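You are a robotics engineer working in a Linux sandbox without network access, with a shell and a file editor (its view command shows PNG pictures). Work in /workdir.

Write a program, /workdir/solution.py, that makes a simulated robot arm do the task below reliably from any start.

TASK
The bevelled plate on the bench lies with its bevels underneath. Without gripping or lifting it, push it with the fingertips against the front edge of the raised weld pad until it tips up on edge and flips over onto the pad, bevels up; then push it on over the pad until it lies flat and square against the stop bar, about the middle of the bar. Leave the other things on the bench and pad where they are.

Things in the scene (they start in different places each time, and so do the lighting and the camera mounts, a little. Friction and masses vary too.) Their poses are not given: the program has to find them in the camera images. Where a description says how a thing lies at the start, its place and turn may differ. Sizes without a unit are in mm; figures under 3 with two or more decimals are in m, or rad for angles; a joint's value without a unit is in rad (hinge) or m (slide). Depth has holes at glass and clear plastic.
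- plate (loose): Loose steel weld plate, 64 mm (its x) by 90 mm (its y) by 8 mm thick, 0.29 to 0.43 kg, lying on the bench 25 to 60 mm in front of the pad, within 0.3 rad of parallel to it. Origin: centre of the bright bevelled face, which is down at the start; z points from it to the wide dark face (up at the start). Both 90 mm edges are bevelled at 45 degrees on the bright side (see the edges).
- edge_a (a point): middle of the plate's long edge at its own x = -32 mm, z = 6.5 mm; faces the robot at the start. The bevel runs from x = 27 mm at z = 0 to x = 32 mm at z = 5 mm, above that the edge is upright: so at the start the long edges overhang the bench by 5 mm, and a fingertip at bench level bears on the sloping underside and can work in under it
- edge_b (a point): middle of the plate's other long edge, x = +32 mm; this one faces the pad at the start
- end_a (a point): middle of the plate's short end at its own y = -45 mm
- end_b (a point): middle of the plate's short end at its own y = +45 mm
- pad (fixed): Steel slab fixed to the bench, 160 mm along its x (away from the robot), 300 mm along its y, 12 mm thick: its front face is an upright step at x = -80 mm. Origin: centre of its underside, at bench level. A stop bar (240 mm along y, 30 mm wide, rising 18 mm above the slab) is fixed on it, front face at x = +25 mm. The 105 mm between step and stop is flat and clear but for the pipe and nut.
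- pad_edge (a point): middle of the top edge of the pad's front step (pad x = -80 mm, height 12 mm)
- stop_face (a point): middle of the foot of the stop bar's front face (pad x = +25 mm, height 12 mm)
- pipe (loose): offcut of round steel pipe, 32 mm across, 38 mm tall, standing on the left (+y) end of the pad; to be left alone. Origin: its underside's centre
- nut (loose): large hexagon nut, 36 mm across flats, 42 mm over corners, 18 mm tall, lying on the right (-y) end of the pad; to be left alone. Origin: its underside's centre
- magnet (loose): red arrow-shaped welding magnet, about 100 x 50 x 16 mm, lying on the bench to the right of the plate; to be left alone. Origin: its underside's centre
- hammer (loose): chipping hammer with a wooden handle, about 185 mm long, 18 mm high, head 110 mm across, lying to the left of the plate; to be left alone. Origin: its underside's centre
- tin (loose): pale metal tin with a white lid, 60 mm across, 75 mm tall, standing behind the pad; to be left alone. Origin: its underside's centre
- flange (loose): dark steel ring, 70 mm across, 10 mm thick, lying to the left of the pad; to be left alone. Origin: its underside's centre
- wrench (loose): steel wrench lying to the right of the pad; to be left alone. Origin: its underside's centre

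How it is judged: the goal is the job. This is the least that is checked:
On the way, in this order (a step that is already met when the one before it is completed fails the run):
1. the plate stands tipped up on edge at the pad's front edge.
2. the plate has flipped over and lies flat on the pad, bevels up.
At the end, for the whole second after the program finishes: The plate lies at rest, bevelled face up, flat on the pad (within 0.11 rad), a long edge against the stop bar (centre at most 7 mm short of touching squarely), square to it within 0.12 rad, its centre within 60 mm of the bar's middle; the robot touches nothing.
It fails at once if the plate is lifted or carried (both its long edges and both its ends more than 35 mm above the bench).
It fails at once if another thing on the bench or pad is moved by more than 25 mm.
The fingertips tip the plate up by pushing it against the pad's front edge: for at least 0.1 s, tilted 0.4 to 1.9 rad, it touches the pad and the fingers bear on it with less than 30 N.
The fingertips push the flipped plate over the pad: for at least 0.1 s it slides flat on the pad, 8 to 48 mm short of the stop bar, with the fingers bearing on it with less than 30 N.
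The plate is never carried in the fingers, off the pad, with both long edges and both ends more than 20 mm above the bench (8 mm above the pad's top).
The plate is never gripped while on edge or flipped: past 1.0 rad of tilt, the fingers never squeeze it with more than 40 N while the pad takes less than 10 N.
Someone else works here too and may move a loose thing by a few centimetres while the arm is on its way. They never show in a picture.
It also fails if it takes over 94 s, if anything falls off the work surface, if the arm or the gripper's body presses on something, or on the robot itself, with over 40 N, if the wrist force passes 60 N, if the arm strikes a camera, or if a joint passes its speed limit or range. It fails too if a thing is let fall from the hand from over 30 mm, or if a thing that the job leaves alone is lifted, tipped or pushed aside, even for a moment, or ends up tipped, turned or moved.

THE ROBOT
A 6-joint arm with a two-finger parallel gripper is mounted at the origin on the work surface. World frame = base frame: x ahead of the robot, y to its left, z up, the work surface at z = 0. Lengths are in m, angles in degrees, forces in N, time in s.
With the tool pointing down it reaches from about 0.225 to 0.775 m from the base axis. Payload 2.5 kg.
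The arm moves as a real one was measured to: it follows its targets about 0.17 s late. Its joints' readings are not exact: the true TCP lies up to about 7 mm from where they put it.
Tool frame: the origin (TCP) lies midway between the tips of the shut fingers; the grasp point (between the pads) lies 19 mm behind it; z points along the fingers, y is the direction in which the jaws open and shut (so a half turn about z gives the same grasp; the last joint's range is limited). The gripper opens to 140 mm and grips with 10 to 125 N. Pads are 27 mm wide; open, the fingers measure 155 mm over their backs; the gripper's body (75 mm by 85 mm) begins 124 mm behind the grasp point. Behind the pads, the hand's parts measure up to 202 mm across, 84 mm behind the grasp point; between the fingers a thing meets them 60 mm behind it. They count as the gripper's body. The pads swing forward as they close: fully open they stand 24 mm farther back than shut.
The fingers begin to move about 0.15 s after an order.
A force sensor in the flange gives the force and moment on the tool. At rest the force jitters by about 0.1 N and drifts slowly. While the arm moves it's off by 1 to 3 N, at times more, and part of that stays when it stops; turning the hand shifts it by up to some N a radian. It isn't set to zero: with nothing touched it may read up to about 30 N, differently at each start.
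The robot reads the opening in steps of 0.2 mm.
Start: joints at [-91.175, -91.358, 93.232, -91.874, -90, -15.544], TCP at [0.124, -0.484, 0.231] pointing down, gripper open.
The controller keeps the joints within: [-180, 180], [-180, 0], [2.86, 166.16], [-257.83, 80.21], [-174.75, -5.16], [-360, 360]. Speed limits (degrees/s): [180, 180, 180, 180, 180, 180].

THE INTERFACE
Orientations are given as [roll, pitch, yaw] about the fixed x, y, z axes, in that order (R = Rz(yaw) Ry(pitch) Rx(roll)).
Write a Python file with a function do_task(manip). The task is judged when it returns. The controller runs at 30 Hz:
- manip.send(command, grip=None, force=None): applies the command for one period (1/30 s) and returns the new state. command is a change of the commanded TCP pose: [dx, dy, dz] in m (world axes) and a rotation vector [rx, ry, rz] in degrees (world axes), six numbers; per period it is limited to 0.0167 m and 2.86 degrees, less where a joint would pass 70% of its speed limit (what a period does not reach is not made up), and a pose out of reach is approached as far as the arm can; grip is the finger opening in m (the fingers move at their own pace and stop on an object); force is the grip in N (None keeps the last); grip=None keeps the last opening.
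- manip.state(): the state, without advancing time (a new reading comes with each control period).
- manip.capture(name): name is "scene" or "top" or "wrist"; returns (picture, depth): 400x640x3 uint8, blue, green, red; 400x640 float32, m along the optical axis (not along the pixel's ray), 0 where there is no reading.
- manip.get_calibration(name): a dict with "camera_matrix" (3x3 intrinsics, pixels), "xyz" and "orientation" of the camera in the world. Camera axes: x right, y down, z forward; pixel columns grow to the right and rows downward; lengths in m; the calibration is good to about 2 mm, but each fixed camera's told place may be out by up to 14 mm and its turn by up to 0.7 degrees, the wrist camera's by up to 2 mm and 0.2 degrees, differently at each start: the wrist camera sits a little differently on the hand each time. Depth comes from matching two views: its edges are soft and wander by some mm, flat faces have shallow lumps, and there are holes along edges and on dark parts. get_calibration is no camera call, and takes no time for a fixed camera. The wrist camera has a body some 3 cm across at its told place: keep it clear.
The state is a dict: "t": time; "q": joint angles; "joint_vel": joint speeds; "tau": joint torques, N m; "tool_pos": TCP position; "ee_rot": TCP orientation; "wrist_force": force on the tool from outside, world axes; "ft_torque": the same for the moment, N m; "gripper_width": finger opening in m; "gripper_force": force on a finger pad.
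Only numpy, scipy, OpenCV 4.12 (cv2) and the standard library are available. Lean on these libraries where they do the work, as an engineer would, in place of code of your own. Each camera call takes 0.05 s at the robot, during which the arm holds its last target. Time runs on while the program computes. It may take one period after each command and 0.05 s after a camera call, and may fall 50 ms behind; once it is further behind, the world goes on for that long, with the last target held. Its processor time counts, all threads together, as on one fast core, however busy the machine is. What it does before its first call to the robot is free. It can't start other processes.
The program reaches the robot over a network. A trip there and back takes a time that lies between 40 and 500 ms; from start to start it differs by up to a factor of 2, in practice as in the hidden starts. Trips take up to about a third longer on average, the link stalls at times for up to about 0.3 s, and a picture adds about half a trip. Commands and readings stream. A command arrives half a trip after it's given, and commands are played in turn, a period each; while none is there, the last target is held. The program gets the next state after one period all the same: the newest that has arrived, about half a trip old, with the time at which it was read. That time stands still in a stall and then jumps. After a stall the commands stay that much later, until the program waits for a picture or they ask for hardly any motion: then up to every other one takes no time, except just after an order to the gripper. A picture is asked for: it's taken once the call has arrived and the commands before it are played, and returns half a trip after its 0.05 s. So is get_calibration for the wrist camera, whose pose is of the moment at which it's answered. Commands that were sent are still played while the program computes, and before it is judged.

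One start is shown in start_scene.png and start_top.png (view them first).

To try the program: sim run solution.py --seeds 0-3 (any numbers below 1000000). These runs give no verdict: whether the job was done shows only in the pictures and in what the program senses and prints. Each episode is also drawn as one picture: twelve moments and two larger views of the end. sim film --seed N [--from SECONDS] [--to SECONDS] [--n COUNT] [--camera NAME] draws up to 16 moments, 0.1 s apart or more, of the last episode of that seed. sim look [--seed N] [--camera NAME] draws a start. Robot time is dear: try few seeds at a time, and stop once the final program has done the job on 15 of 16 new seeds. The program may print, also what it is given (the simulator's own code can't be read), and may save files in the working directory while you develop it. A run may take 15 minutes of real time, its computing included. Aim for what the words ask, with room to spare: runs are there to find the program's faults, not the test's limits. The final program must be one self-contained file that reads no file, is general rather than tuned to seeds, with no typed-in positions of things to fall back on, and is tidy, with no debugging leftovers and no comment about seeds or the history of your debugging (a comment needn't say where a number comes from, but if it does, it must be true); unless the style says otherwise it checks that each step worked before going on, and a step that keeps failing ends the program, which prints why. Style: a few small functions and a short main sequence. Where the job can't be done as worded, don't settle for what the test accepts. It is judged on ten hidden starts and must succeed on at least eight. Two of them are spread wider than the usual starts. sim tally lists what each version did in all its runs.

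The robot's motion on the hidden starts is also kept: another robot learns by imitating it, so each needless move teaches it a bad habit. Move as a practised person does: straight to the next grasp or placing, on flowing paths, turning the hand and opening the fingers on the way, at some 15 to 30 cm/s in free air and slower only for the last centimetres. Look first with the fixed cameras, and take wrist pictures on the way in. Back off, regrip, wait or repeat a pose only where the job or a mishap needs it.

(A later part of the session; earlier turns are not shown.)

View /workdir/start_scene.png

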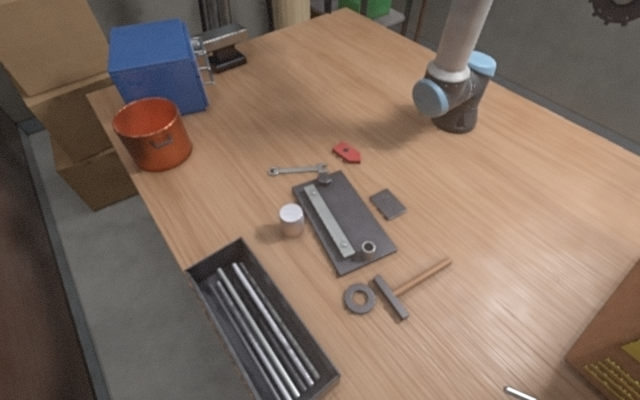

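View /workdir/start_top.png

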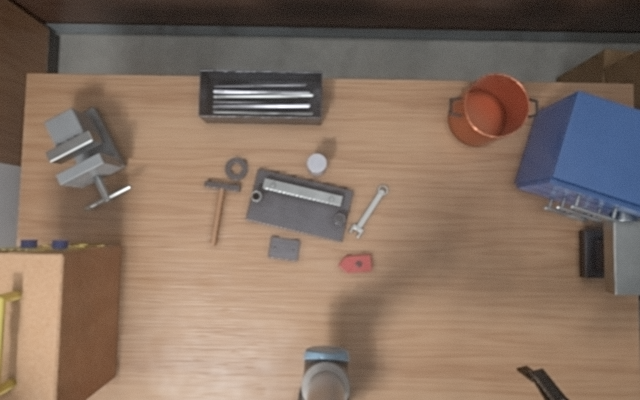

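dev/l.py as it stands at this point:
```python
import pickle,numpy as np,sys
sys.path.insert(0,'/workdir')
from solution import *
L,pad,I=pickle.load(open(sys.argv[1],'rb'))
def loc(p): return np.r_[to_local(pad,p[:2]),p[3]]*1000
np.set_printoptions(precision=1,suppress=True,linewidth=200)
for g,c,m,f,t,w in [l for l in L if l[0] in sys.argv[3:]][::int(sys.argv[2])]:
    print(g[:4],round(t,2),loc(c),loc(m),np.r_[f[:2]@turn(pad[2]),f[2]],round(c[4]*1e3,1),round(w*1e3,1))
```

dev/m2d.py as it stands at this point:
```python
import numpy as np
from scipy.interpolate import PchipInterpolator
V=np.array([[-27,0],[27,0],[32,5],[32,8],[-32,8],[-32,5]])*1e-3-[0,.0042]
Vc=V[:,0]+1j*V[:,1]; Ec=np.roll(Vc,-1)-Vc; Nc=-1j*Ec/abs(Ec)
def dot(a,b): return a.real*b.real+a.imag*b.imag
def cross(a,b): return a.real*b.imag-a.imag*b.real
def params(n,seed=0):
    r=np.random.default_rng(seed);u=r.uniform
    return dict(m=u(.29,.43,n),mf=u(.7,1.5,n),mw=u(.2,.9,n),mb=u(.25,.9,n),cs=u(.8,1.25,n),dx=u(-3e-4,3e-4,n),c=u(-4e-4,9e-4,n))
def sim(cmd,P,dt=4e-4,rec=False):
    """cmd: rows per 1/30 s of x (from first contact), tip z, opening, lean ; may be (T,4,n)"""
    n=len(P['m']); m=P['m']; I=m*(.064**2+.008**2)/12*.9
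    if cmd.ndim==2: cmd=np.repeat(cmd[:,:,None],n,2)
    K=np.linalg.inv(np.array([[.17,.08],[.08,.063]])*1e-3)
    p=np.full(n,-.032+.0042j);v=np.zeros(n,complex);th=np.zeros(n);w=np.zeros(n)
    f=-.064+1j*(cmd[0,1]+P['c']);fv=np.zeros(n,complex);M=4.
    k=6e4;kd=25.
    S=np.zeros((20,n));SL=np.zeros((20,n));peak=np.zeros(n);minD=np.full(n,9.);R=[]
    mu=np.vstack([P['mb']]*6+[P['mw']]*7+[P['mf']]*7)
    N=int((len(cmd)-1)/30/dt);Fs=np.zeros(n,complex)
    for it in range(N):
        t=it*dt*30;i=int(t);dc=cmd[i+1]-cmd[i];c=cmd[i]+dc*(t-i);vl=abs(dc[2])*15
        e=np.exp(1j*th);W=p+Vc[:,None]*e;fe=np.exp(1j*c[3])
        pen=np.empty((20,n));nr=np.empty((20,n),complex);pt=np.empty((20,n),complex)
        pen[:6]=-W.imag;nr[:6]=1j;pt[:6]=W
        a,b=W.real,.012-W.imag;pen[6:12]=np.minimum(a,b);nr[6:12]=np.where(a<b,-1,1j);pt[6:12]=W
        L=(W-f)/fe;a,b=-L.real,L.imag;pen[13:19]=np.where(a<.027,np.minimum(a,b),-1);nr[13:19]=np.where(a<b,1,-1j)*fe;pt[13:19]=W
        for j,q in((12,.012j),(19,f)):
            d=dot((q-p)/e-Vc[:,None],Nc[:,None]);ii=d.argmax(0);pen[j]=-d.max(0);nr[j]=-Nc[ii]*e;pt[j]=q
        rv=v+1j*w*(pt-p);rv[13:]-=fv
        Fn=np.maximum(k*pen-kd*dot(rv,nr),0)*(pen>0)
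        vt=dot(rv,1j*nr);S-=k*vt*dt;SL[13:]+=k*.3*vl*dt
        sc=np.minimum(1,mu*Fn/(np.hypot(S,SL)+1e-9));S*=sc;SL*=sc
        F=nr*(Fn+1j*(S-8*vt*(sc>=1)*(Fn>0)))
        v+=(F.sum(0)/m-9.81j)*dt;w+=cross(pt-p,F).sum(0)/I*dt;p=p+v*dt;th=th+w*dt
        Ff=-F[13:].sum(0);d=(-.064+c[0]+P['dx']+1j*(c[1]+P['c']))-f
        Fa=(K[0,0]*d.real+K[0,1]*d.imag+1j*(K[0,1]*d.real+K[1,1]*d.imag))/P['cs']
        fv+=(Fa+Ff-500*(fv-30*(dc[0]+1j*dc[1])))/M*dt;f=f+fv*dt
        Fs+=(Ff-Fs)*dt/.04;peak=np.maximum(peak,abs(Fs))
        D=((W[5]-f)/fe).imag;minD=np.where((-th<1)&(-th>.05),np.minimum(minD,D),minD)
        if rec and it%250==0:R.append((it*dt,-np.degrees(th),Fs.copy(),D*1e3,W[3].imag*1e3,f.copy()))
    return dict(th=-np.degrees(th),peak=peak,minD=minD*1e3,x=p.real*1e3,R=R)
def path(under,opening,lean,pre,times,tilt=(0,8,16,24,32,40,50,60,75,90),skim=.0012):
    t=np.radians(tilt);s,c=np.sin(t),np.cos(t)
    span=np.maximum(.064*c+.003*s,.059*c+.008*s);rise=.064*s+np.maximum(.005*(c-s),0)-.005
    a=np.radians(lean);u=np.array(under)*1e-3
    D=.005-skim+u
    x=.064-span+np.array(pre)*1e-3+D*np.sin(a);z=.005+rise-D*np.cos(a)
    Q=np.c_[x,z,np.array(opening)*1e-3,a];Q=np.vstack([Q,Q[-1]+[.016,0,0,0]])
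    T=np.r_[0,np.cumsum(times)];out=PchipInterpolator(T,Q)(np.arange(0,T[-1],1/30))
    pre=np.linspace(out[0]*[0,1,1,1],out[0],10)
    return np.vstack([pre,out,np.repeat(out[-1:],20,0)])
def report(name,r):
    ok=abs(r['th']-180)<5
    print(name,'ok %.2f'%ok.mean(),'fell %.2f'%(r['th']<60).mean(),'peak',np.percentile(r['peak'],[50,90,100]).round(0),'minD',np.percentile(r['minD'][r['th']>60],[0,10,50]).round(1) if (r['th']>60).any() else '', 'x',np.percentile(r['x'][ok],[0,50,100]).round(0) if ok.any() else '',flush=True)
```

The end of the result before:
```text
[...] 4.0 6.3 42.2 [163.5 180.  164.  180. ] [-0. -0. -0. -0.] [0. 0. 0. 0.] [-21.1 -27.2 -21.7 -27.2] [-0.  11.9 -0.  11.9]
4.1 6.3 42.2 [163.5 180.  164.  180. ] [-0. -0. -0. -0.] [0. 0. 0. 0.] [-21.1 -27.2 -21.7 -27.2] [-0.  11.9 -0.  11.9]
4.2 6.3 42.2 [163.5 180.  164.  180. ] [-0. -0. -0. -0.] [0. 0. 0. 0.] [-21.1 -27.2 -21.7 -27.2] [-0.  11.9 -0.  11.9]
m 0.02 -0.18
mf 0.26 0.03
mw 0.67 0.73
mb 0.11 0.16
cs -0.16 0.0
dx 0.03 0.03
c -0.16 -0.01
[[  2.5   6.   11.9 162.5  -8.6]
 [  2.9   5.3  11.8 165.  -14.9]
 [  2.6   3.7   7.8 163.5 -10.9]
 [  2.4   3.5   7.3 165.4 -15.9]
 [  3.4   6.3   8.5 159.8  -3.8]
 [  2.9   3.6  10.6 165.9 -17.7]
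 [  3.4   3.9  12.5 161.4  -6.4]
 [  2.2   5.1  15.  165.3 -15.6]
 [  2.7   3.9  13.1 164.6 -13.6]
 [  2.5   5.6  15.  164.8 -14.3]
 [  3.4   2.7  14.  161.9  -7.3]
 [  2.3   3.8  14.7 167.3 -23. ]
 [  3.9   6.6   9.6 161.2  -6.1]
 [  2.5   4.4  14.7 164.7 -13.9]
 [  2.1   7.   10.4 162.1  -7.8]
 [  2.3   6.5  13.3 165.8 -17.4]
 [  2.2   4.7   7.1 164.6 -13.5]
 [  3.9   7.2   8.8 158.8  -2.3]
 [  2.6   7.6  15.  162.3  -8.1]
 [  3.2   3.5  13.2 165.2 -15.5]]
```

```bash
cd /workdir; cat > dev/exp3.py <<'E'
_feel0=Hand.feel
def mu_test(hand,contact):
    c=contact.copy();fw=np.r_[np.cos(c[2]),np.sin(c[2]),0]
    _tag[0]='mu'
    for i in range(15): hand.step(np.r_[offset(c[:3],-.002),c[3:]])
    hand.glide(np.r_[offset(c[:3],-.002),.0042,c[4]],speed=.02,max_force=99)
    for i in range(15): hand.step(hand.stance())
    hand.tare()
    hand.glide(np.r_[offset(c[:3],.0005),.0042,c[4]],speed=.005,max_force=99)
    x=.0005
    for i in range(75):
        f=hand.force(); x+=(7+f@fw)*3e-6
        hand.step(np.r_[offset(c[:3],x),.0042-.0025*i/75,c[4]])
    hand.glide(np.r_[offset(c[:3],-.002),hand.stance()[3:]],speed=.02,max_force=99)
    hand.glide(np.r_[offset(c[:3],-.002),SKIM,c[4]],speed=.02,max_force=99)
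    hand.glide(np.r_[offset(c[:3],.0012),SKIM,c[4]],speed=.01,max_force=99)
def tip_over(hand, contact):
    mu_test(hand,contact);_tag[0]='tip_over'
    tilt=np.radians([0,8,16,24,32,40,50,60,75,90])
    under=np.array([0,0,0,0,1,3,6,10,16,22])/1000
    opening=np.array([56,56,56,56,48,36,22,12,10,10])/1000
    sin, cos, lip = np.sin(tilt), np.cos(tilt), PLATE_T - BEVEL
    span = np.maximum(PLATE_W * cos + lip * sin, (PLATE_W - BEVEL) * cos + PLATE_T * sin)
    rise = PLATE_W * sin + np.maximum(BEVEL * (cos - sin), 0) - BEVEL
    st = [np.r_[offset(contact[:3], PLATE_W - s + 0.0015), contact[3] + r - u, o] for s, r, u, o in zip(span, rise, under, opening)]
    st[0] = hand.stance()
    st.append(np.r_[offset(st[-1][:3], 0.016), st[-1][3:]])
    T=np.r_[0,np.cumsum([.7,.7,1,2,2.5,2.5,2.5,1.5,.6,.5])]
    path=PchipInterpolator(T,st);give=0
    for t in np.arange(0,T[-1],1/30):
        th=np.interp(t,T[:-1],tilt);F=np.linalg.norm(hand.force())
        if t>1.4: give=max(0,give+np.clip(F-12,-5,20)*2e-6)
        s=path(t);hand.step(np.r_[offset(s[:3],-give*np.cos(th)),s[3]+give*np.sin(th),s[4]])
        if F>30: raise Mishap('force')
    hand.glide(np.r_[offset(contact[:3], PLATE_W - 0.025), hand.stance()[3], WIDE],
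               np.r_[offset(contact[:3], PLATE_W - 0.030), HOVER, WIDE], speed=0.12)
E
cat solution.py dev/exp3.py dev/tail.py > dev/run.py; sim run dev/run.py --seeds 1-3
```

```text
seed 1: ran (38.08 s)
  peaks (forces smoothed over 0.04 s; joint_speed as a share of its limit): {'wrist_N': 21.25, 'joint_speed': 0.28}
  printed:
    pad [0.6299 0.0399 0.2261]
    0.0 plate lvl 0.0 [-160.5   -2.    -3.9]
    pad [0.6412 0.0175 0.2141]
    3.9 plate lvl 0.0 [-161.4   -3.8   -3.5]
    bench err mm 0.65
    9.7 contact err mm 1.3
    31.1 plate lvl 0.012 [-71.5  -0.3  -0.1]
    35.5 contact err mm 1.6
    36.4 plate lvl 0.012 [-6.1 -0.6  0.3]
    {'approach': 6.1, 'land': 20.0, 'push_to': 14.2, 'mu': 22.9, 'tip_over': 20.3, 'start': 20.6} dev/log_6411.pkl
seed 2: ran (37.73 s, 0.07 s of it while the program computed)
  peaks (forces smoothed over 0.04 s; joint_speed as a share of its limit): {'wrist_N': 20.11, 'joint_speed': 0.24}
  printed:
    pad [ 0.6319 -0.1324  0.0543]
    0.0 plate lvl 0.0 [-142.9   -1.3   -6.1]
    pad [ 0.6199 -0.1413  0.0455]
    3.6 plate lvl 0.0 [-143.2   -0.    -5.3]
    bench err mm 0.69
    9.1 contact err mm 1.8
    30.5 plate lvl 0.012 [-71.5  -0.8   0.2]
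    35.1 contact err mm 2.2
    36.1 plate lvl 0.012 [-7.8 -0.3 -1.1]
    {'approach': 2.4, 'land': 20.3, 'push_to': 12.0, 'mu': 20.2, 'tip_over': 20.4, 'start': 19.3} dev/log_6199.pkl
seed 3: ran (39.09 s, 0.06 s of it while the program computed)
  peaks (forces smoothed over 0.04 s; joint_speed as a share of its limit): {'wrist_N': 22.07, 'joint_speed': 0.27}
  printed:
    pad [ 0.6641 -0.039   0.031 ]
    0.0 plate lvl 0.0 [-171.8   -2.4   -7.6]
    pad [ 0.6662 -0.0337  0.0317]
    4.0 plate lvl 0.0 [-169.2   -3.8  -11.3]
    bench err mm 0.11
    10.6 contact err mm 0.1
    32.0 plate lvl 0.012 [-71.2  -0.4   0.3]
    36.3 contact err mm 0.3
    37.2 plate lvl 0.012 [-6.1 -0.2 -0.1]
    {'approach': 2.6, 'land': 21.5, 'push_to': 21.7, 'mu': 23.0, 'tip_over': 20.8, 'start': 21.9} dev/log_6662.pkl
seed 1 drawn, picture: /workdir/pics/film_9_1.png
seed 2 drawn, picture: /workdir/pics/film_9_2.png
seed 3 drawn, picture: /workdir/pics/film_9_3.png
3 run
```

```bash
cd /workdir/dev; for f in 6411 6199 6662; do echo == $f; python3 l.py log_$f.pkl 5 mu | sed -n 10,28p | cut -d']' -f2-3;  python3 l.py log_$f.pkl 9 tip_over; done
```

View /workdir/pics/film_9_3.png

```text
== 6411
 [-144.7    0.     4.2] [-0.3  0.4 -0.3
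 [-144.7   -0.     4.2] [-0.2  0.2  0.1
 [-144.5    0.     4.2] [-0.2  0.3  0. 
 [-144.1    0.     4.2] [-0.2  0.2 -0.2
 [-143.4    0.     4.2] [-0.5 -0.1 -0.1
 [-142.9    0.     4.1] [-4.8  0.2  3.1
 [-142.9   -0.     4.1] [-7.3  0.6  5.6
 [-142.8    0.     4. ] [-8.1  0.3  6. 
 [-142.8   -0.     3.8] [-8.2  0.3  6.5
 [-142.8   -0.     3.6] [-8.4  0.3  6.5
 [-142.8   -0.     3.5] [-8.2  0.5  6.4
 [-142.8   -0.1    3.3] [-8.   0.3  6.2
 [-142.8   -0.1    3.2] [-8.   0.3  6. 
 [-142.8   -0.1    3. ] [-7.9  0.1  6.4
 [-142.9   -0.1    2.9] [-7.9  0.   6.4
 [-142.8   -0.1    2.7] [-7.3  0.2  5.7
 [-142.8   -0.1    2.5] [-7.4  0.3  5.3
 [-142.9   -0.1    2.4] [-7.5  0.2  5.8
 [-142.9   -0.1    2.2] [-7.3  0.2  5.8
tip_ 15.8 [-141.5    0.     1.2] [-143.1    0.     1.2] [-1.   0.3 -0.2] 56.0 55.9
tip_ 16.07 [-141.4    0.     4.7] [-142.7    0.1    1.2] [-11.3   0.5   4.3] 56.0 55.9
tip_ 16.37 [-141.1    0.     8.2] [-142.7    0.1    3.6] [-9.7 -0.7 -1.2] 56.0 55.9
tip_ 16.7 [-140.7    0.    11.7] [-142.5    0.1    7.4] [-10.7  -0.2  -0.6] 56.0 55.9
tip_ 16.97 [-140.     0.    15.2] [-142.2    0.1   10.5] [-11.   -0.3  -0.1] 56.0 55.9
tip_ 17.28 [-139.3    0.    18.2] [-141.7    0.1   14.1] [-11.8   0.1   0.6] 56.0 55.9
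tip_ 17.57 [-138.5    0.    20.8] [-141.1    0.1   17. ] [-13.1   0.4   1. ] 56.0 55.9
tip_ 17.89 [-137.7    0.    23.1] [-140.4    0.1   19.6] [-14.1   0.9   2.3] 56.0 55.9
tip_ 18.19 [-137.     0.    24.8] [-139.7    0.2   21.9] [-15.6   0.3   3.3] 56.0 55.9
tip_ 18.49 [-136.4    0.    26.1] [-139.1    0.2   23.6] [-17.4   0.6   4.1] 55.7 55.9
tip_ 18.78 [-135.9    0.    27.2] [-138.6    0.2   24.9] [-18.2   0.6   4.5] 54.8 55.8
tip_ 19.08 [-135.5    0.    28.2] [-138.2    0.2   26. ] [-18.8   0.2   5.2] 53.6 55.2
tip_ 19.38 [-135.     0.    29.1] [-137.7    0.2   27. ] [-18.7   0.6   5.6] 52.1 54.1
tip_ 19.69 [-134.6    0.    29.9] [-137.2    0.2   28. ] [-19.1   0.3   6.2] 50.5 52.6
tip_ 19.98 [-134.2    0.    30.7] [-136.8    0.2   28.8] [-19.1   0.7   6.1] 48.9 51.1
tip_ 20.29 [-133.7    0.    31.4] [-136.3    0.1   29.7] [-18.7   0.7   6.2] 47.6 49.4
tip_ 20.6 [-133.3    0.    32.1] [-135.8    0.1   30.5] [-18.7   0.8   6.9] 46.2 48.0
tip_ 20.9 [-132.8    0.    32.8] [-135.3    0.1   31.2] [-18.5  -0.    7.3] 44.9 46.7
tip_ 21.18 [-132.3   -0.    33.4] [-134.8    0.1   31.9] [-18.    0.1   7.4] 43.5 45.3
tip_ 21.49 [-131.9    0.    34. ] [-134.1    0.1   32.6] [-4.9  0.5 -1.3] 42.0 43.8
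tip_ 21.8 [-131.2    0.    34.4] [-132.4    0.1   33.5] [-4.6  0.6  1.7] 40.5 42.3
tip_ 22.09 [-130.5    0.    34.8] [-131.9    0.1   34. ] [-4.9  0.8  1.6] 39.1 40.9
tip_ 22.4 [-129.8    0.    35.2] [-131.2    0.1   34.4] [-5.3  1.   2. ] 37.5 39.4
tip_ 22.69 [-129.1    0.    35.7] [-130.4    0.1   34.9] [-5.   0.7  2.2] 36.0 37.8
tip_ 22.98 [-128.3    0.    36.2] [-129.7    0.1   35.3] [-4.8  0.9  2.1] 34.4 36.5
tip_ 23.3 [-127.4    0.    36.7] [-128.8    0.1   35.9] [-3.9  1.2  1.8] 32.7 34.7
tip_ 23.58 [-126.5    0.    37.2] [-127.9    0.1   36.4] [-3.6  1.3  1.2] 30.9 33.0
tip_ 23.9 [-125.6    0.    37.7] [-127.     0.1   36.9] [-3.1  0.8  1.1] 29.1 31.2
tip_ 24.2 [-124.7    0.    38.2] [-126.2    0.2   37.4] [-4.2  1.5  1.7] 27.4 29.5
tip_ 24.49 [-123.7    0.    38.7] [-125.3    0.1   37.9] [-4.5  1.4  1.6] 25.6 27.7
tip_ 24.8 [-122.8    0.    39.1] [-124.4    0.1   38.4] [-5.3  1.2  2.4] 24.0 25.8
tip_ 25.09 [-121.9    0.    39.4] [-123.4    0.    38.8] [-4.9  0.6  3. ] 22.5 24.3
tip_ 25.39 [-120.9    0.    39.7] [-122.5    0.    39.2] [-5.8  1.   3.5] 21.1 22.8
tip_ 25.7 [-120.1    0.    40. ] [-121.5   -0.    39.6] [-4.   0.6  2.2] 19.6 21.3
tip_ 25.99 [-119.3    0.    40.3] [-120.6    0.    39.9] [-3.2  0.6  1.6] 18.2 19.9
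tip_ 26.3 [-118.5    0.    40.6] [-119.7    0.    40.2] [-3.1  0.4  1. ] 16.8 18.4
tip_ 26.58 [-117.6    0.    40.8] [-118.9    0.    40.4] [-2.9  0.3  0.7] 15.5 17.0
tip_ 26.8 [-116.7    0.    41.1] [-118.3    0.    40.6] [-3.2  0.   1.2] 14.3 16.1
tip_ 27.2 [-115.7    0.    41.3] [-117.2    0.    40.9] [-3.1  0.1  1.1] 13.3 14.7
tip_ 27.49 [-114.5    0.    41.5] [-116.3    0.    41.2] [-3.3  0.3  0.9] 12.4 13.7
tip_ 27.77 [-113.2    0.    41.7] [-115.3    0.    41.4] [-3.3  0.4  1.6] 11.8 12.8
tip_ 28.08 [-111.4    0.    41.8] [-113.9   -0.    41.6] [-2.5  0.5  1.6] 11.2 12.0
tip_ 28.35 [-109.1    0.    41.9] [-112.5   -0.    41.7] [-2.2  0.1  1.3] 10.7 11.6
tip_ 28.68 [-106.3    0.    42. ] [-110.3    0.    41.8] [-2.4  0.5  0.9] 10.3 10.9
tip_ 29.0 [-102.9   -0.    42. ] [-107.5    0.    41.9] [-1.7  0.6  1.1] 10.1 10.5
tip_ 29.3 [-98.5   0.   41.7] [-104.3    0.    42. ] [-2.1  0.7  0.7] 10.0 10.2
tip_ 29.6 [-91.    0.   39.2] [-100.3    0.    42. ] [-1.3  0.3  1. ] 10.0 10.0
tip_ 29.88 [-82.3   0.   38.2] [-94.6   0.   40.4] [-1.4  0.2  0.4] 10.0 10.0
tip_ 30.2 [-72.7   0.   38.2] [-85.6   0.   38.3] [-2.1  0.7  0.5] 10.0 10.0
tip_ 30.48 [-86.5   0.   37.6] [-76.8   0.   38.8] [-0.4  0.9  0.1] 31.7 10.0
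tip_ 30.78 [-107.5    0.    31.5] [-76.9  -0.   40.5] [-0.5  0.3  0.8] 55.6 16.9
== 6199
 [-144.2    0.     4.2] [ 0.1 -0.1 -0.1
 [-144.2   -0.     4.2] [-0.1  0.2 -0. 
 [-144.     0.     4.2] [-0.1 -0.2 -0.2
 [-143.4   -0.     4.2] [-0.2 -0.   0.1
 [-142.8   -0.     4.2] [-0.2  0.3  0.6
 [-142.4   -0.     4.1] [-4.4 -0.   3.2
 [-142.4   -0.     4.1] [-6.6  0.5  5.1
 [-142.3   -0.     4. ] [-7.2  0.7  6. 
 [-142.3   -0.     3.8] [-7.3  0.6  6.3
 [-142.3   -0.1    3.7] [-7.4  0.5  6.5
 [-142.3   -0.1    3.5] [-7.2  0.2  6.2
 [-142.3   -0.1    3.4] [-7.   0.1  6. 
 [-142.3   -0.1    3.2] [-7.3 -0.1  5.9
 [-142.3   -0.1    3.1] [-7.2  0.1  6.1
 [-142.3   -0.1    2.9] [-7.2 -0.2  6.4
 [-142.3   -0.1    2.7] [-7.3  0.   6.5
 [-142.3   -0.2    2.6] [-7.2 -0.2  6.2
 [-142.3   -0.2    2.4] [-7.4 -0.2  6.4
 [-142.3   -0.1    2.2] [-7.5 -0.1  5.9
tip_ 15.14 [-141.     0.     1.2] [-142.5   -0.     1.2] [-1.8  0.7  1.1] 56.0 55.9
tip_ 15.44 [-140.9    0.     4.7] [-142.2    0.     1.2] [-9.4  0.8  3.4] 56.0 55.9
tip_ 15.73 [-140.6    0.     8.2] [-142.2    0.1    3.8] [-8.5 -0.7 -1.1] 56.0 55.9
tip_ 16.04 [-140.2    0.    11.7] [-142.     0.1    7.3] [-9.6 -0.3 -0.6] 56.0 55.9
tip_ 16.34 [-139.6    0.    15.2] [-141.7    0.1   10.8] [-9.8 -0.5 -0.6] 56.0 55.9
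tip_ 16.64 [-138.8    0.    18.2] [-141.1    0.1   14.3] [-11.  -0.  -0.] 56.0 55.9
tip_ 16.95 [-138.     0.    20.8] [-140.5    0.1   17.3] [-12.2  -0.3   0.8] 56.0 55.9
tip_ 17.19 [-137.2    0.    23.1] [-140.1    0.1   18.7] [-12.9   0.    0.8] 56.0 55.9
tip_ 17.52 [-136.5    0.    24.8] [-139.4    0.1   21.2] [-14.1   0.3   1.9] 56.0 55.9
tip_ 17.85 [-135.9    0.    26.1] [-138.7    0.1   23.4] [-15.9   0.5   3.2] 55.7 55.9
tip_ 18.13 [-135.3    0.    27.2] [-138.2    0.1   24.6] [-17.    1.    4.1] 54.8 55.9
tip_ 18.42 [-134.9    0.    28.2] [-137.7    0.1   25.6] [-18.2   1.1   5. ] 53.6 55.5
tip_ 18.74 [-134.4    0.    29. ] [-137.3    0.4   26.7] [-18.6   3.4   5.5] 52.1 54.3
tip_ 18.97 [-134.     0.    29.9] [-137.     0.4   27.3] [-18.6   3.1   5.6] 50.5 53.2
tip_ 19.34 [-133.6    0.    30.6] [-136.4    0.3   28.4] [-18.7   2.9   6.2] 48.9 51.4
tip_ 19.63 [-133.1    0.    31.4] [-136.     0.3   29.2] [-18.9   2.6   6.6] 47.6 50.0
tip_ 19.93 [-132.7    0.    32.1] [-135.5    0.3   30. ] [-18.8   2.6   6.6] 46.2 48.5
tip_ 20.24 [-132.2    0.    32.7] [-135.     0.2   30.8] [-18.8   2.6   6.7] 44.9 47.1
tip_ 20.52 [-131.8   -0.    33.3] [-134.5    0.2   31.5] [-18.9   2.7   7. ] 43.5 45.9
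tip_ 20.85 [-131.2   -0.    33.8] [-132.7    0.2   32.6] [-6.2  1.8  1.8] 42.0 44.2
tip_ 21.14 [-130.5    0.    34.2] [-132.1    0.2   33.1] [-5.8  2.5  1.6] 40.5 42.7
tip_ 21.44 [-129.8    0.    34.6] [-131.6    0.2   33.5] [-6.4  2.2  1.9] 39.1 41.3
tip_ 21.74 [-129.1    0.    35.1] [-130.9    0.2   34. ] [-6.6  2.   2.7] 37.5 39.8
tip_ 22.04 [-128.4    0.    35.5] [-130.2    0.2   34.5] [-6.3  1.3  2.5] 36.0 38.3
tip_ 22.34 [-127.6    0.    36. ] [-129.4    0.2   34.9] [-5.5  1.3  2.8] 34.4 36.8
tip_ 22.62 [-126.7    0.    36.5] [-128.6    0.1   35.4] [-5.6  0.9  2.3] 32.7 35.4
tip_ 22.94 [-125.8    0.    37. ] [-127.6    0.1   35.9] [-4.3  1.2  2. ] 30.9 33.6
tip_ 23.25 [-124.9    0.    37.5] [-126.7    0.2   36.5] [-3.9  1.5  2. ] 29.1 31.8
tip_ 23.54 [-124.    0.   38.] [-125.9    0.3   37. ] [-4.5  1.9  2.4] 27.4 30.1
tip_ 23.84 [-123.1    0.    38.5] [-125.1    0.3   37.4] [-6.2  2.5  3.6] 25.6 28.3
tip_ 24.12 [-122.1    0.    38.9] [-124.2    0.2   37.9] [-5.7  2.   3.5] 24.0 26.8
tip_ 24.43 [-121.2    0.    39.2] [-123.3    0.2   38.4] [-6.2  1.6  3.9] 22.5 24.9
tip_ 24.74 [-120.3    0.    39.5] [-122.3    0.1   38.9] [-6.5  1.4  4.6] 21.1 23.3
tip_ 25.02 [-119.5    0.    39.9] [-121.4    0.    39.2] [-5.5  0.8  4. ] 19.6 21.9
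tip_ 25.35 [-118.7    0.    40.2] [-120.3    0.    39.6] [-4.5  0.6  2. ] 18.2 20.4
tip_ 25.65 [-117.9    0.    40.5] [-119.4    0.1   39.9] [-3.7  0.7  1.7] 16.8 18.8
tip_ 25.94 [-117.1    0.    40.8] [-118.6    0.    40.2] [-2.8  0.5  1.4] 15.5 17.5
tip_ 26.24 [-116.3    0.    41.1] [-117.8    0.    40.6] [-2.4  0.4  1.2] 14.3 16.1
tip_ 26.53 [-115.2    0.    41.3] [-117.1    0.    40.9] [-3.   0.3  1.1] 13.3 14.9
tip_ 26.83 [-114.1    0.    41.5] [-116.1    0.    41.1] [-3.3 -0.1  1.7] 12.4 13.8
tip_ 27.14 [-112.7    0.    41.7] [-115.    -0.    41.4] [-3.4  0.1  1.7] 11.8 12.8
tip_ 27.43 [-110.9    0.    41.8] [-113.7   -0.    41.6] [-3.9  0.   2.8] 11.2 12.2
tip_ 27.73 [-108.6    0.    41.9] [-112.2   -0.    41.7] [-3.   0.3  2.5] 10.7 11.6
tip_ 28.04 [-105.8    0.    42. ] [-110.1   -0.    41.8] [-2.2  0.2  1.6] 10.3 10.9
tip_ 28.35 [-102.4    0.    42. ] [-107.4   -0.    42. ] [-1.9  0.2  1.8] 10.1 10.5
tip_ 28.64 [-98.    0.   41.7] [-104.4   -0.    42. ] [-1.   0.   1.5] 10.0 10.2
tip_ 28.95 [-90.5   0.   39.2] [-100.5   -0.    42. ] [-1.2  0.3  1.3] 10.0 10.0
tip_ 29.23 [-81.8   0.   38.2] [-94.9  -0.   40.7] [-1.2 -0.2  1.5] 10.0 10.0
tip_ 29.53 [-72.2   0.   38.2] [-86.7   0.   38.5] [-0.6  0.2  0.6] 10.0 10.0
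tip_ 29.85 [-86.    0.   37.6] [-77.1  -0.   38.8] [-0.7  0.2  0.2] 31.7 10.0
tip_ 30.12 [-107.     0.    31.5] [-73.4  -0.   40.7] [0.6 0.  0.3] 55.6 11.9
== 6662
 [-145.9    0.     4.2] [-0.1 -0.  -0.1
 [-145.9   -0.     4.2] [ 0.2  0.1 -0.2
 [-145.8    0.     4.2] [ 0.  -0.2 -0.1
 [-145.5    0.     4.2] [ 0.1  0.3 -0.3
 [-144.8   -0.     4.2] [-0.2  0.   0.4
 [-144.1   -0.     4.2] [-2.1  0.2  1.6
 [-144.    -0.     4.1] [-5.2  0.2  3.7
 [-143.9   -0.     4. ] [-7.3  0.4  6. 
 [-143.9   -0.     3.9] [-7.7  0.5  6.6
 [-143.9   -0.     3.7] [-7.7  0.3  6.1
 [-143.9   -0.     3.5] [-7.8  0.4  6.5
 [-143.9   -0.     3.4] [-7.6  0.5  6.3
 [-143.9   -0.1    3.2] [-7.7  0.5  6.7
 [-144.    -0.1    3. ] [-7.5  0.4  6.6
 [-143.9   -0.1    2.9] [-7.6  0.3  6.1
 [-143.9   -0.1    2.7] [-7.5  0.4  6.4
 [-143.9   -0.1    2.6] [-7.8  0.5  6.1
 [-143.9   -0.1    2.4] [-7.6  0.2  5.9
 [-144.    -0.1    2.4] [-7.6  0.2  6.2
tip_ 16.58 [-142.7   -0.     1.2] [-144.9   -0.     1.2] [-0.3  0.   0.4] 56.0 55.9
tip_ 16.93 [-142.6   -0.     4.7] [-143.8   -0.     1.1] [-11.1   0.5   8.5] 56.0 55.9
tip_ 17.23 [-142.3   -0.     8.2] [-143.9    0.1    3.1] [-7.2 -0.5 -1.1] 56.0 55.9
tip_ 17.51 [-141.9   -0.    11.7] [-143.7    0.1    6.3] [-8.3 -0.6 -1.2] 56.0 55.9
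tip_ 17.82 [-141.2   -0.    15.2] [-143.4    0.1   10. ] [-8.8  0.  -0.9] 56.0 55.9
tip_ 18.12 [-140.5   -0.    18.2] [-143.     0.1   13.3] [-10.1  -0.7   0.3] 56.0 55.9
tip_ 18.43 [-139.7   -0.    20.8] [-142.4    0.1   16.5] [-10.7  -0.9   1.1] 56.0 55.9
tip_ 18.73 [-138.8   -0.    23.1] [-141.7    0.1   19.1] [-12.3   0.    1.6] 56.0 55.9
tip_ 19.03 [-138.1   -0.    24.8] [-141.     0.1   21.5] [-14.1  -0.3   2.9] 56.0 55.9
tip_ 19.32 [-137.5   -0.    26. ] [-140.4    0.1   23.3] [-15.8  -0.2   3.9] 55.7 55.9
tip_ 19.58 [-137.    -0.    27.2] [-139.9    0.1   24.4] [-16.9  -0.2   4.4] 54.8 55.9
tip_ 19.92 [-136.5   -0.    28.1] [-139.4    0.1   25.6] [-17.9   0.2   5.6] 53.6 55.3
tip_ 20.23 [-136.1   -0.    29. ] [-139.     0.1   26.7] [-18.8   0.5   6.1] 52.1 54.3
tip_ 20.53 [-135.7   -0.    29.9] [-138.5    0.1   27.6] [-19.    0.3   6.2] 50.5 52.7
tip_ 20.82 [-135.2   -0.    30.6] [-138.1    0.1   28.5] [-19.1   0.3   6.5] 48.9 51.2
tip_ 21.11 [-134.8   -0.    31.4] [-137.6    0.1   29.3] [-18.8   0.2   7. ] 47.6 49.7
tip_ 21.41 [-134.3   -0.    32.1] [-137.2    0.1   30.1] [-18.8  -0.2   7.5] 46.2 48.3
tip_ 21.73 [-133.9   -0.    32.7] [-136.7    0.    30.9] [-18.6   0.    8.3] 44.9 46.8
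tip_ 22.02 [-133.4   -0.    33.3] [-136.1    0.    31.6] [-18.6   0.1   8.4] 43.5 45.6
tip_ 22.32 [-133.    -0.    33.9] [-135.6    0.    32.3] [-18.1   0.2   8.9] 42.0 44.2
tip_ 22.6 [-132.5   -0.    34.5] [-135.2    0.    32.9] [-17.9  -0.    8.9] 40.5 42.9
tip_ 22.93 [-132.    -0.    35.1] [-134.5    0.    33.6] [-17.2   0.2   9.3] 39.1 41.3
tip_ 23.2 [-131.4   -0.    35.6] [-132.8    0.    34.5] [-4.1  0.5  2.2] 37.5 39.8
tip_ 23.53 [-130.6   -0.    36. ] [-132.1    0.1   35.1] [-3.   0.2  0.9] 36.0 38.2
tip_ 23.77 [-129.8   -0.    36.5] [-131.5    0.    35.4] [-3.6  0.4  1.7] 34.4 36.8
tip_ 24.12 [-129.   -0.   37.] [-130.6    0.    36. ] [-4.   0.6  2.1] 32.7 35.0
tip_ 24.43 [-128.1   -0.    37.6] [-129.7    0.    36.6] [-4.1  0.5  2.1] 30.9 33.3
tip_ 24.73 [-127.2   -0.    38.1] [-128.8    0.    37.1] [-3.5  0.3  1.5] 29.1 31.6
tip_ 25.02 [-126.2   -0.    38.6] [-127.9    0.    37.6] [-2.9  0.7  1.4] 27.4 29.8
tip_ 25.3 [-125.3   -0.    39. ] [-127.1    0.1   38.1] [-4.1  0.8  2.1] 25.6 28.3
tip_ 25.62 [-124.3   -0.    39.5] [-126.2    0.    38.6] [-5.   0.3  3. ] 24.0 26.3
tip_ 25.92 [-123.4   -0.    39.8] [-125.3    0.    39.1] [-5.5  0.4  3.8] 22.5 24.6
tip_ 26.23 [-122.4   -0.    40.1] [-124.4    0.    39.5] [-6.5  0.3  4.5] 21.1 23.1
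tip_ 26.52 [-121.6   -0.    40.5] [-123.5   -0.    39.9] [-7.   0.5  5.2] 19.6 21.7
tip_ 26.82 [-120.8   -0.    40.8] [-122.4   -0.    40.2] [-4.2 -0.1  2.9] 18.2 20.2
tip_ 27.12 [-120.   -0.   41.] [-121.5    0.    40.6] [-2.9  0.1  2.2] 16.8 18.7
tip_ 27.43 [-119.1   -0.    41.3] [-120.6   -0.    40.8] [-3.2 -0.2  1.3] 15.5 17.3
tip_ 27.7 [-118.2   -0.    41.5] [-119.8    0.    41.1] [-2.9 -0.5  1.4] 14.3 16.1
tip_ 28.0 [-117.1   -0.    41.7] [-118.9    0.    41.3] [-2.9 -0.7  1.8] 13.3 14.9
tip_ 28.33 [-115.9   -0.    41.8] [-117.8   -0.    41.5] [-3.1 -0.6  2.3] 12.4 13.7
tip_ 28.62 [-114.4   -0.    41.8] [-116.6   -0.    41.7] [-2.2 -0.2  2.1] 11.8 12.8
tip_ 28.92 [-112.6   -0.    41.9] [-115.3   -0.    41.8] [-2.8 -0.1  1.9] 11.2 12.0
tip_ 29.2 [-110.3   -0.    41.9] [-113.7   -0.    41.8] [-2.3  0.2  1.8] 10.7 11.6
tip_ 29.52 [-107.5   -0.    42. ] [-111.5   -0.    41.9] [-1.5  0.   1.8] 10.3 10.9
tip_ 29.8 [-104.1   -0.    42. ] [-109.     0.    41.9] [-1.5  0.3  2. ] 10.1 10.5
tip_ 30.12 [-99.7  -0.   41.7] [-105.6    0.    42. ] [-1.  -0.3  1.9] 10.0 10.2
tip_ 30.4 [-92.2  -0.   39.2] [-102.    0.   42.] [-0.8 -0.3  1.3] 10.0 10.0
tip_ 30.72 [-83.5  -0.   38.2] [-95.5   0.   40.3] [-0.6  0.3  1.5] 10.0 10.0
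tip_ 31.02 [-73.9  -0.   38.2] [-87.3  -0.   38.4] [-1.4  0.5  1.7] 10.0 10.0
tip_ 31.32 [-87.6  -0.   37.6] [-78.   -0.   38.8] [-0.1 -0.2  0.3] 31.7 10.0
tip_ 31.6 [-108.7   -0.    31.5] [-77.1  -0.   40.6] [ 0.8 -0.1  1. ] 55.6 14.6
```

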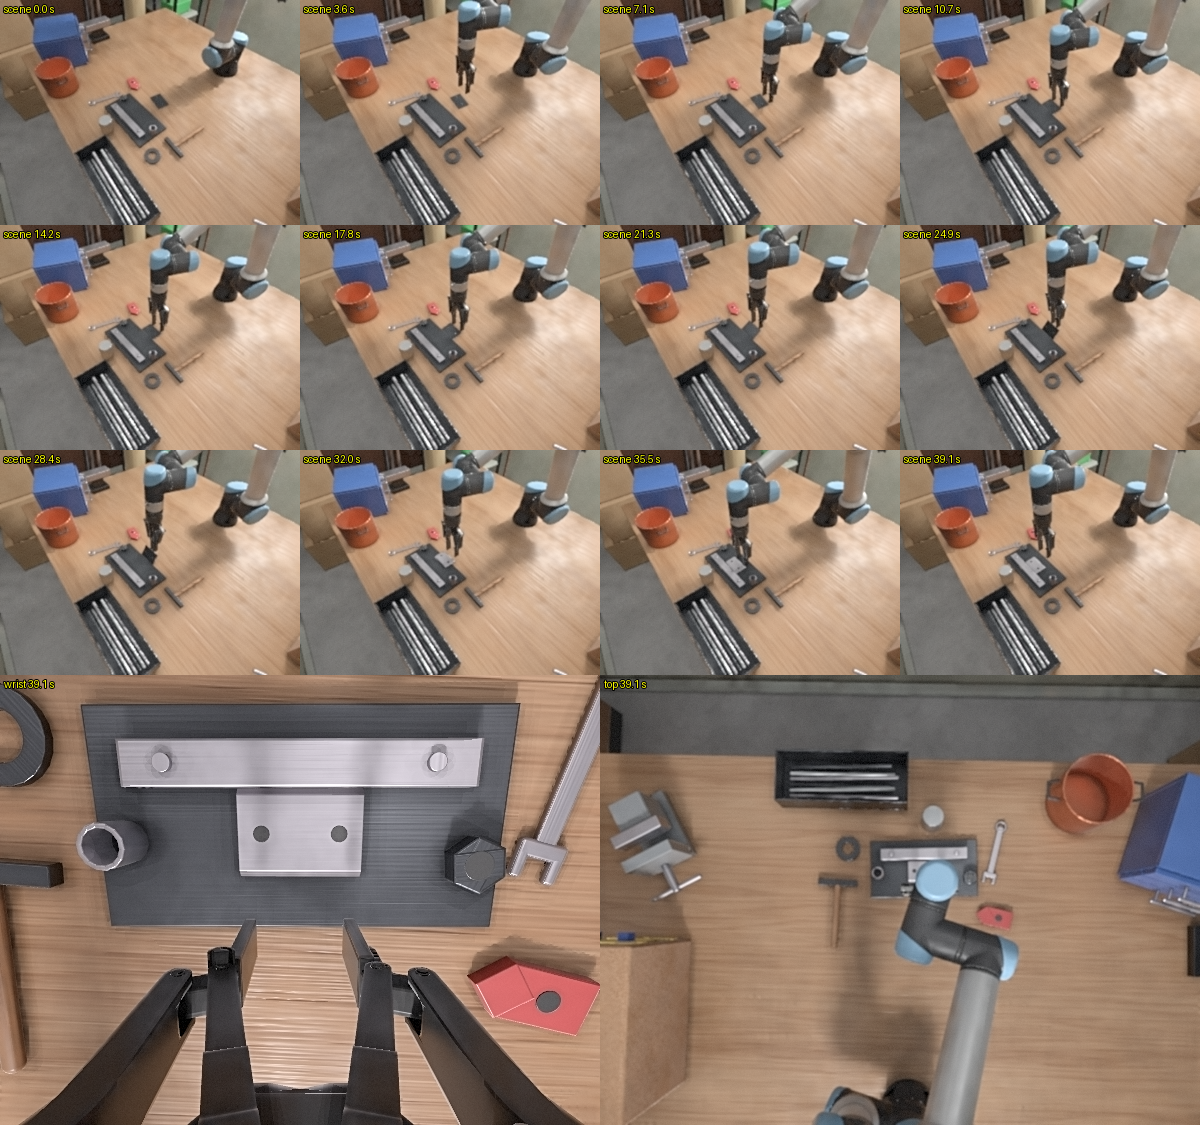

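```bash
cd /workdir/dev; sed -i 's/mf=u(.7,1.5,n),mw=u(.2,.9,n),mb=u(.25,.9,n)/mf=u(.65,1.05,n),mw=u(.4,.8,n),mb=u(.4,.8,n)/' m2d.py
cat > opt2.py <<'E'
from m2d import *
from multiprocessing import Pool
np.set_printoptions(precision=1,suppress=True,linewidth=200)
Z=np.array([1.2,9,17,24,30,35,38.5,41,42,42.,42])
X0=np.array([2,2,3.2,5.8,9.3,13,17.5,23.5,32,50,74])
T=np.r_[0,np.cumsum([.4,.25,.25,.3,.35,.35,.35,.35,.4,.45])]
def mk(q,jaw=50):
    X=X0+np.r_[q[:9],0,0]
    o=np.array([0,0,0,*np.cumsum(np.abs(q[9:16])+1e-3),0.]);o[-1]=o[-2];o=60-jaw*o/o[-1]
    Q=np.c_[X,Z,o,0*o]*1e-3
    out=PchipInterpolator(T,Q)(np.arange(0,T[-1],1/30))
    return np.vstack([np.linspace(out[0]*[0,1,1,1],out[0],10),out,np.repeat(out[-1:],20,0)]),X,o
n=40
def ev(a):
    Q,seed,jaw=a;P=params(n,seed)
    cmd=np.concatenate([np.repeat(mk(q,jaw)[0][:-30,:,None],n,2) for q in Q],2)
    r=sim(cmd,{k:np.tile(v,len(Q)) for k,v in P.items()},dt=5e-4)
    c=(np.minimum(r['peak'],80)/22)**3+30*(r['th']<70)+3*np.maximum(2.5-r['minD'],0).clip(0,3)**2
    return c.reshape(len(Q),n).mean(1)
if __name__=='__main__':
  pool=Pool(4)
  for jaw in (48,0):
    mu=np.array([0.]*9+[.2,.6,1,1,1,.6,.2]);sd=np.r_[[.2]*4,.4,.6,1,1.5,2,[.25]*7]
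    rg=np.random.default_rng(0)
    for g in range(25):
        Q=mu+sd*rg.standard_normal((48,len(mu)));Q[:,:2]=Q[:,:2].clip(-.3,1)
        c=np.concatenate(pool.map(ev,[(Q[i::4],g,jaw) for i in range(4)]));Q=np.vstack([Q[i::4] for i in range(4)])
        E=Q[np.argsort(c)[:10]];mu=E.mean(0);sd=.8*sd+.2*E.std(0)
        if g%6==0:print(g,np.sort(c)[:10].mean().round(2),*mk(mu,jaw)[1:],flush=True)
    np.save('mu%d.npy'%jaw,mu);report('fin',sim(mk(mu,jaw)[0],params(300,99)))
E
time OMP_NUM_THREADS=1 python3 opt2.py
```

```text
0 33.64 [ 2.   2.   3.2  5.8  9.1 13.5 18.7 23.4 32.  50.  74. ] [60.  60.  60.  58.1 52.  42.4 30.5 20.3 14.8 12.  12. ]
6 11.11 [ 2.   2.1  3.5  5.6  9.1 14.1 19.2 21.7 35.2 50.  74. ] [60.  60.  60.  58.6 53.8 37.3 16.9 13.3 12.6 12.  12. ]
12 8.52 [ 2.   2.   3.4  5.6  9.1 13.6 19.1 21.1 36.1 50.  74. ] [60.  60.  60.  59.7 55.6 36.8 12.5 12.3 12.  12.  12. ]
18 5.61 [ 2.1  1.9  3.3  5.7  9.  13.3 19.2 20.5 36.3 50.  74. ] [60.  60.  60.  59.  56.6 36.8 13.7 12.9 12.  12.  12. ]
24 5.01 [ 1.9  1.9  3.3  5.7  8.6 13.2 19.1 20.5 38.9 50.  74. ] [60.  60.  60.  59.8 58.5 37.7 12.8 12.5 12.1 12.  12. ]
fin ok 1.00 fell 0.00 peak [32. 54. 95.] minD [2.1 2.7 3.4] x [ 2. 12. 14.]
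0 59.72 [ 2.   1.9  3.1  5.7  9.3 13.1 18.1 22.2 32.4 50.  74. ] [60. 60. 60. 60. 60. 60. 60. 60. 60. 60. 60.]
6 50.67 [ 1.9  2.   3.2  5.8 10.  11.8 20.6 20.4 34.9 50.  74. ] [60. 60. 60. 60. 60. 60. 60. 60. 60. 60. 60.]
12 42.26 [ 2.   1.9  3.1  5.9 10.1 11.2 21.3 20.1 38.9 50.  74. ] [60. 60. 60. 60. 60. 60. 60. 60. 60. 60. 60.]
18 43.87 [ 2.3  2.1  3.   5.9 10.2 11.1 21.2 20.1 39.5 50.  74. ] [60. 60. 60. 60. 60. 60. 60. 60. 60. 60. 60.]
24 38.12 [ 2.3  2.   3.   6.  10.1 11.3 21.5 20.  40.6 50.  74. ] [60. 60. 60. 60. 60. 60. 60. 60. 60. 60. 60.]
fin ok 0.68 fell 0.18 peak [142. 468. 573.] minD [1.4 2.1 3.1] x [-33.  12. 309.]

real	2m25.086s
user	9m1.567s
sys	0m0.513s
```

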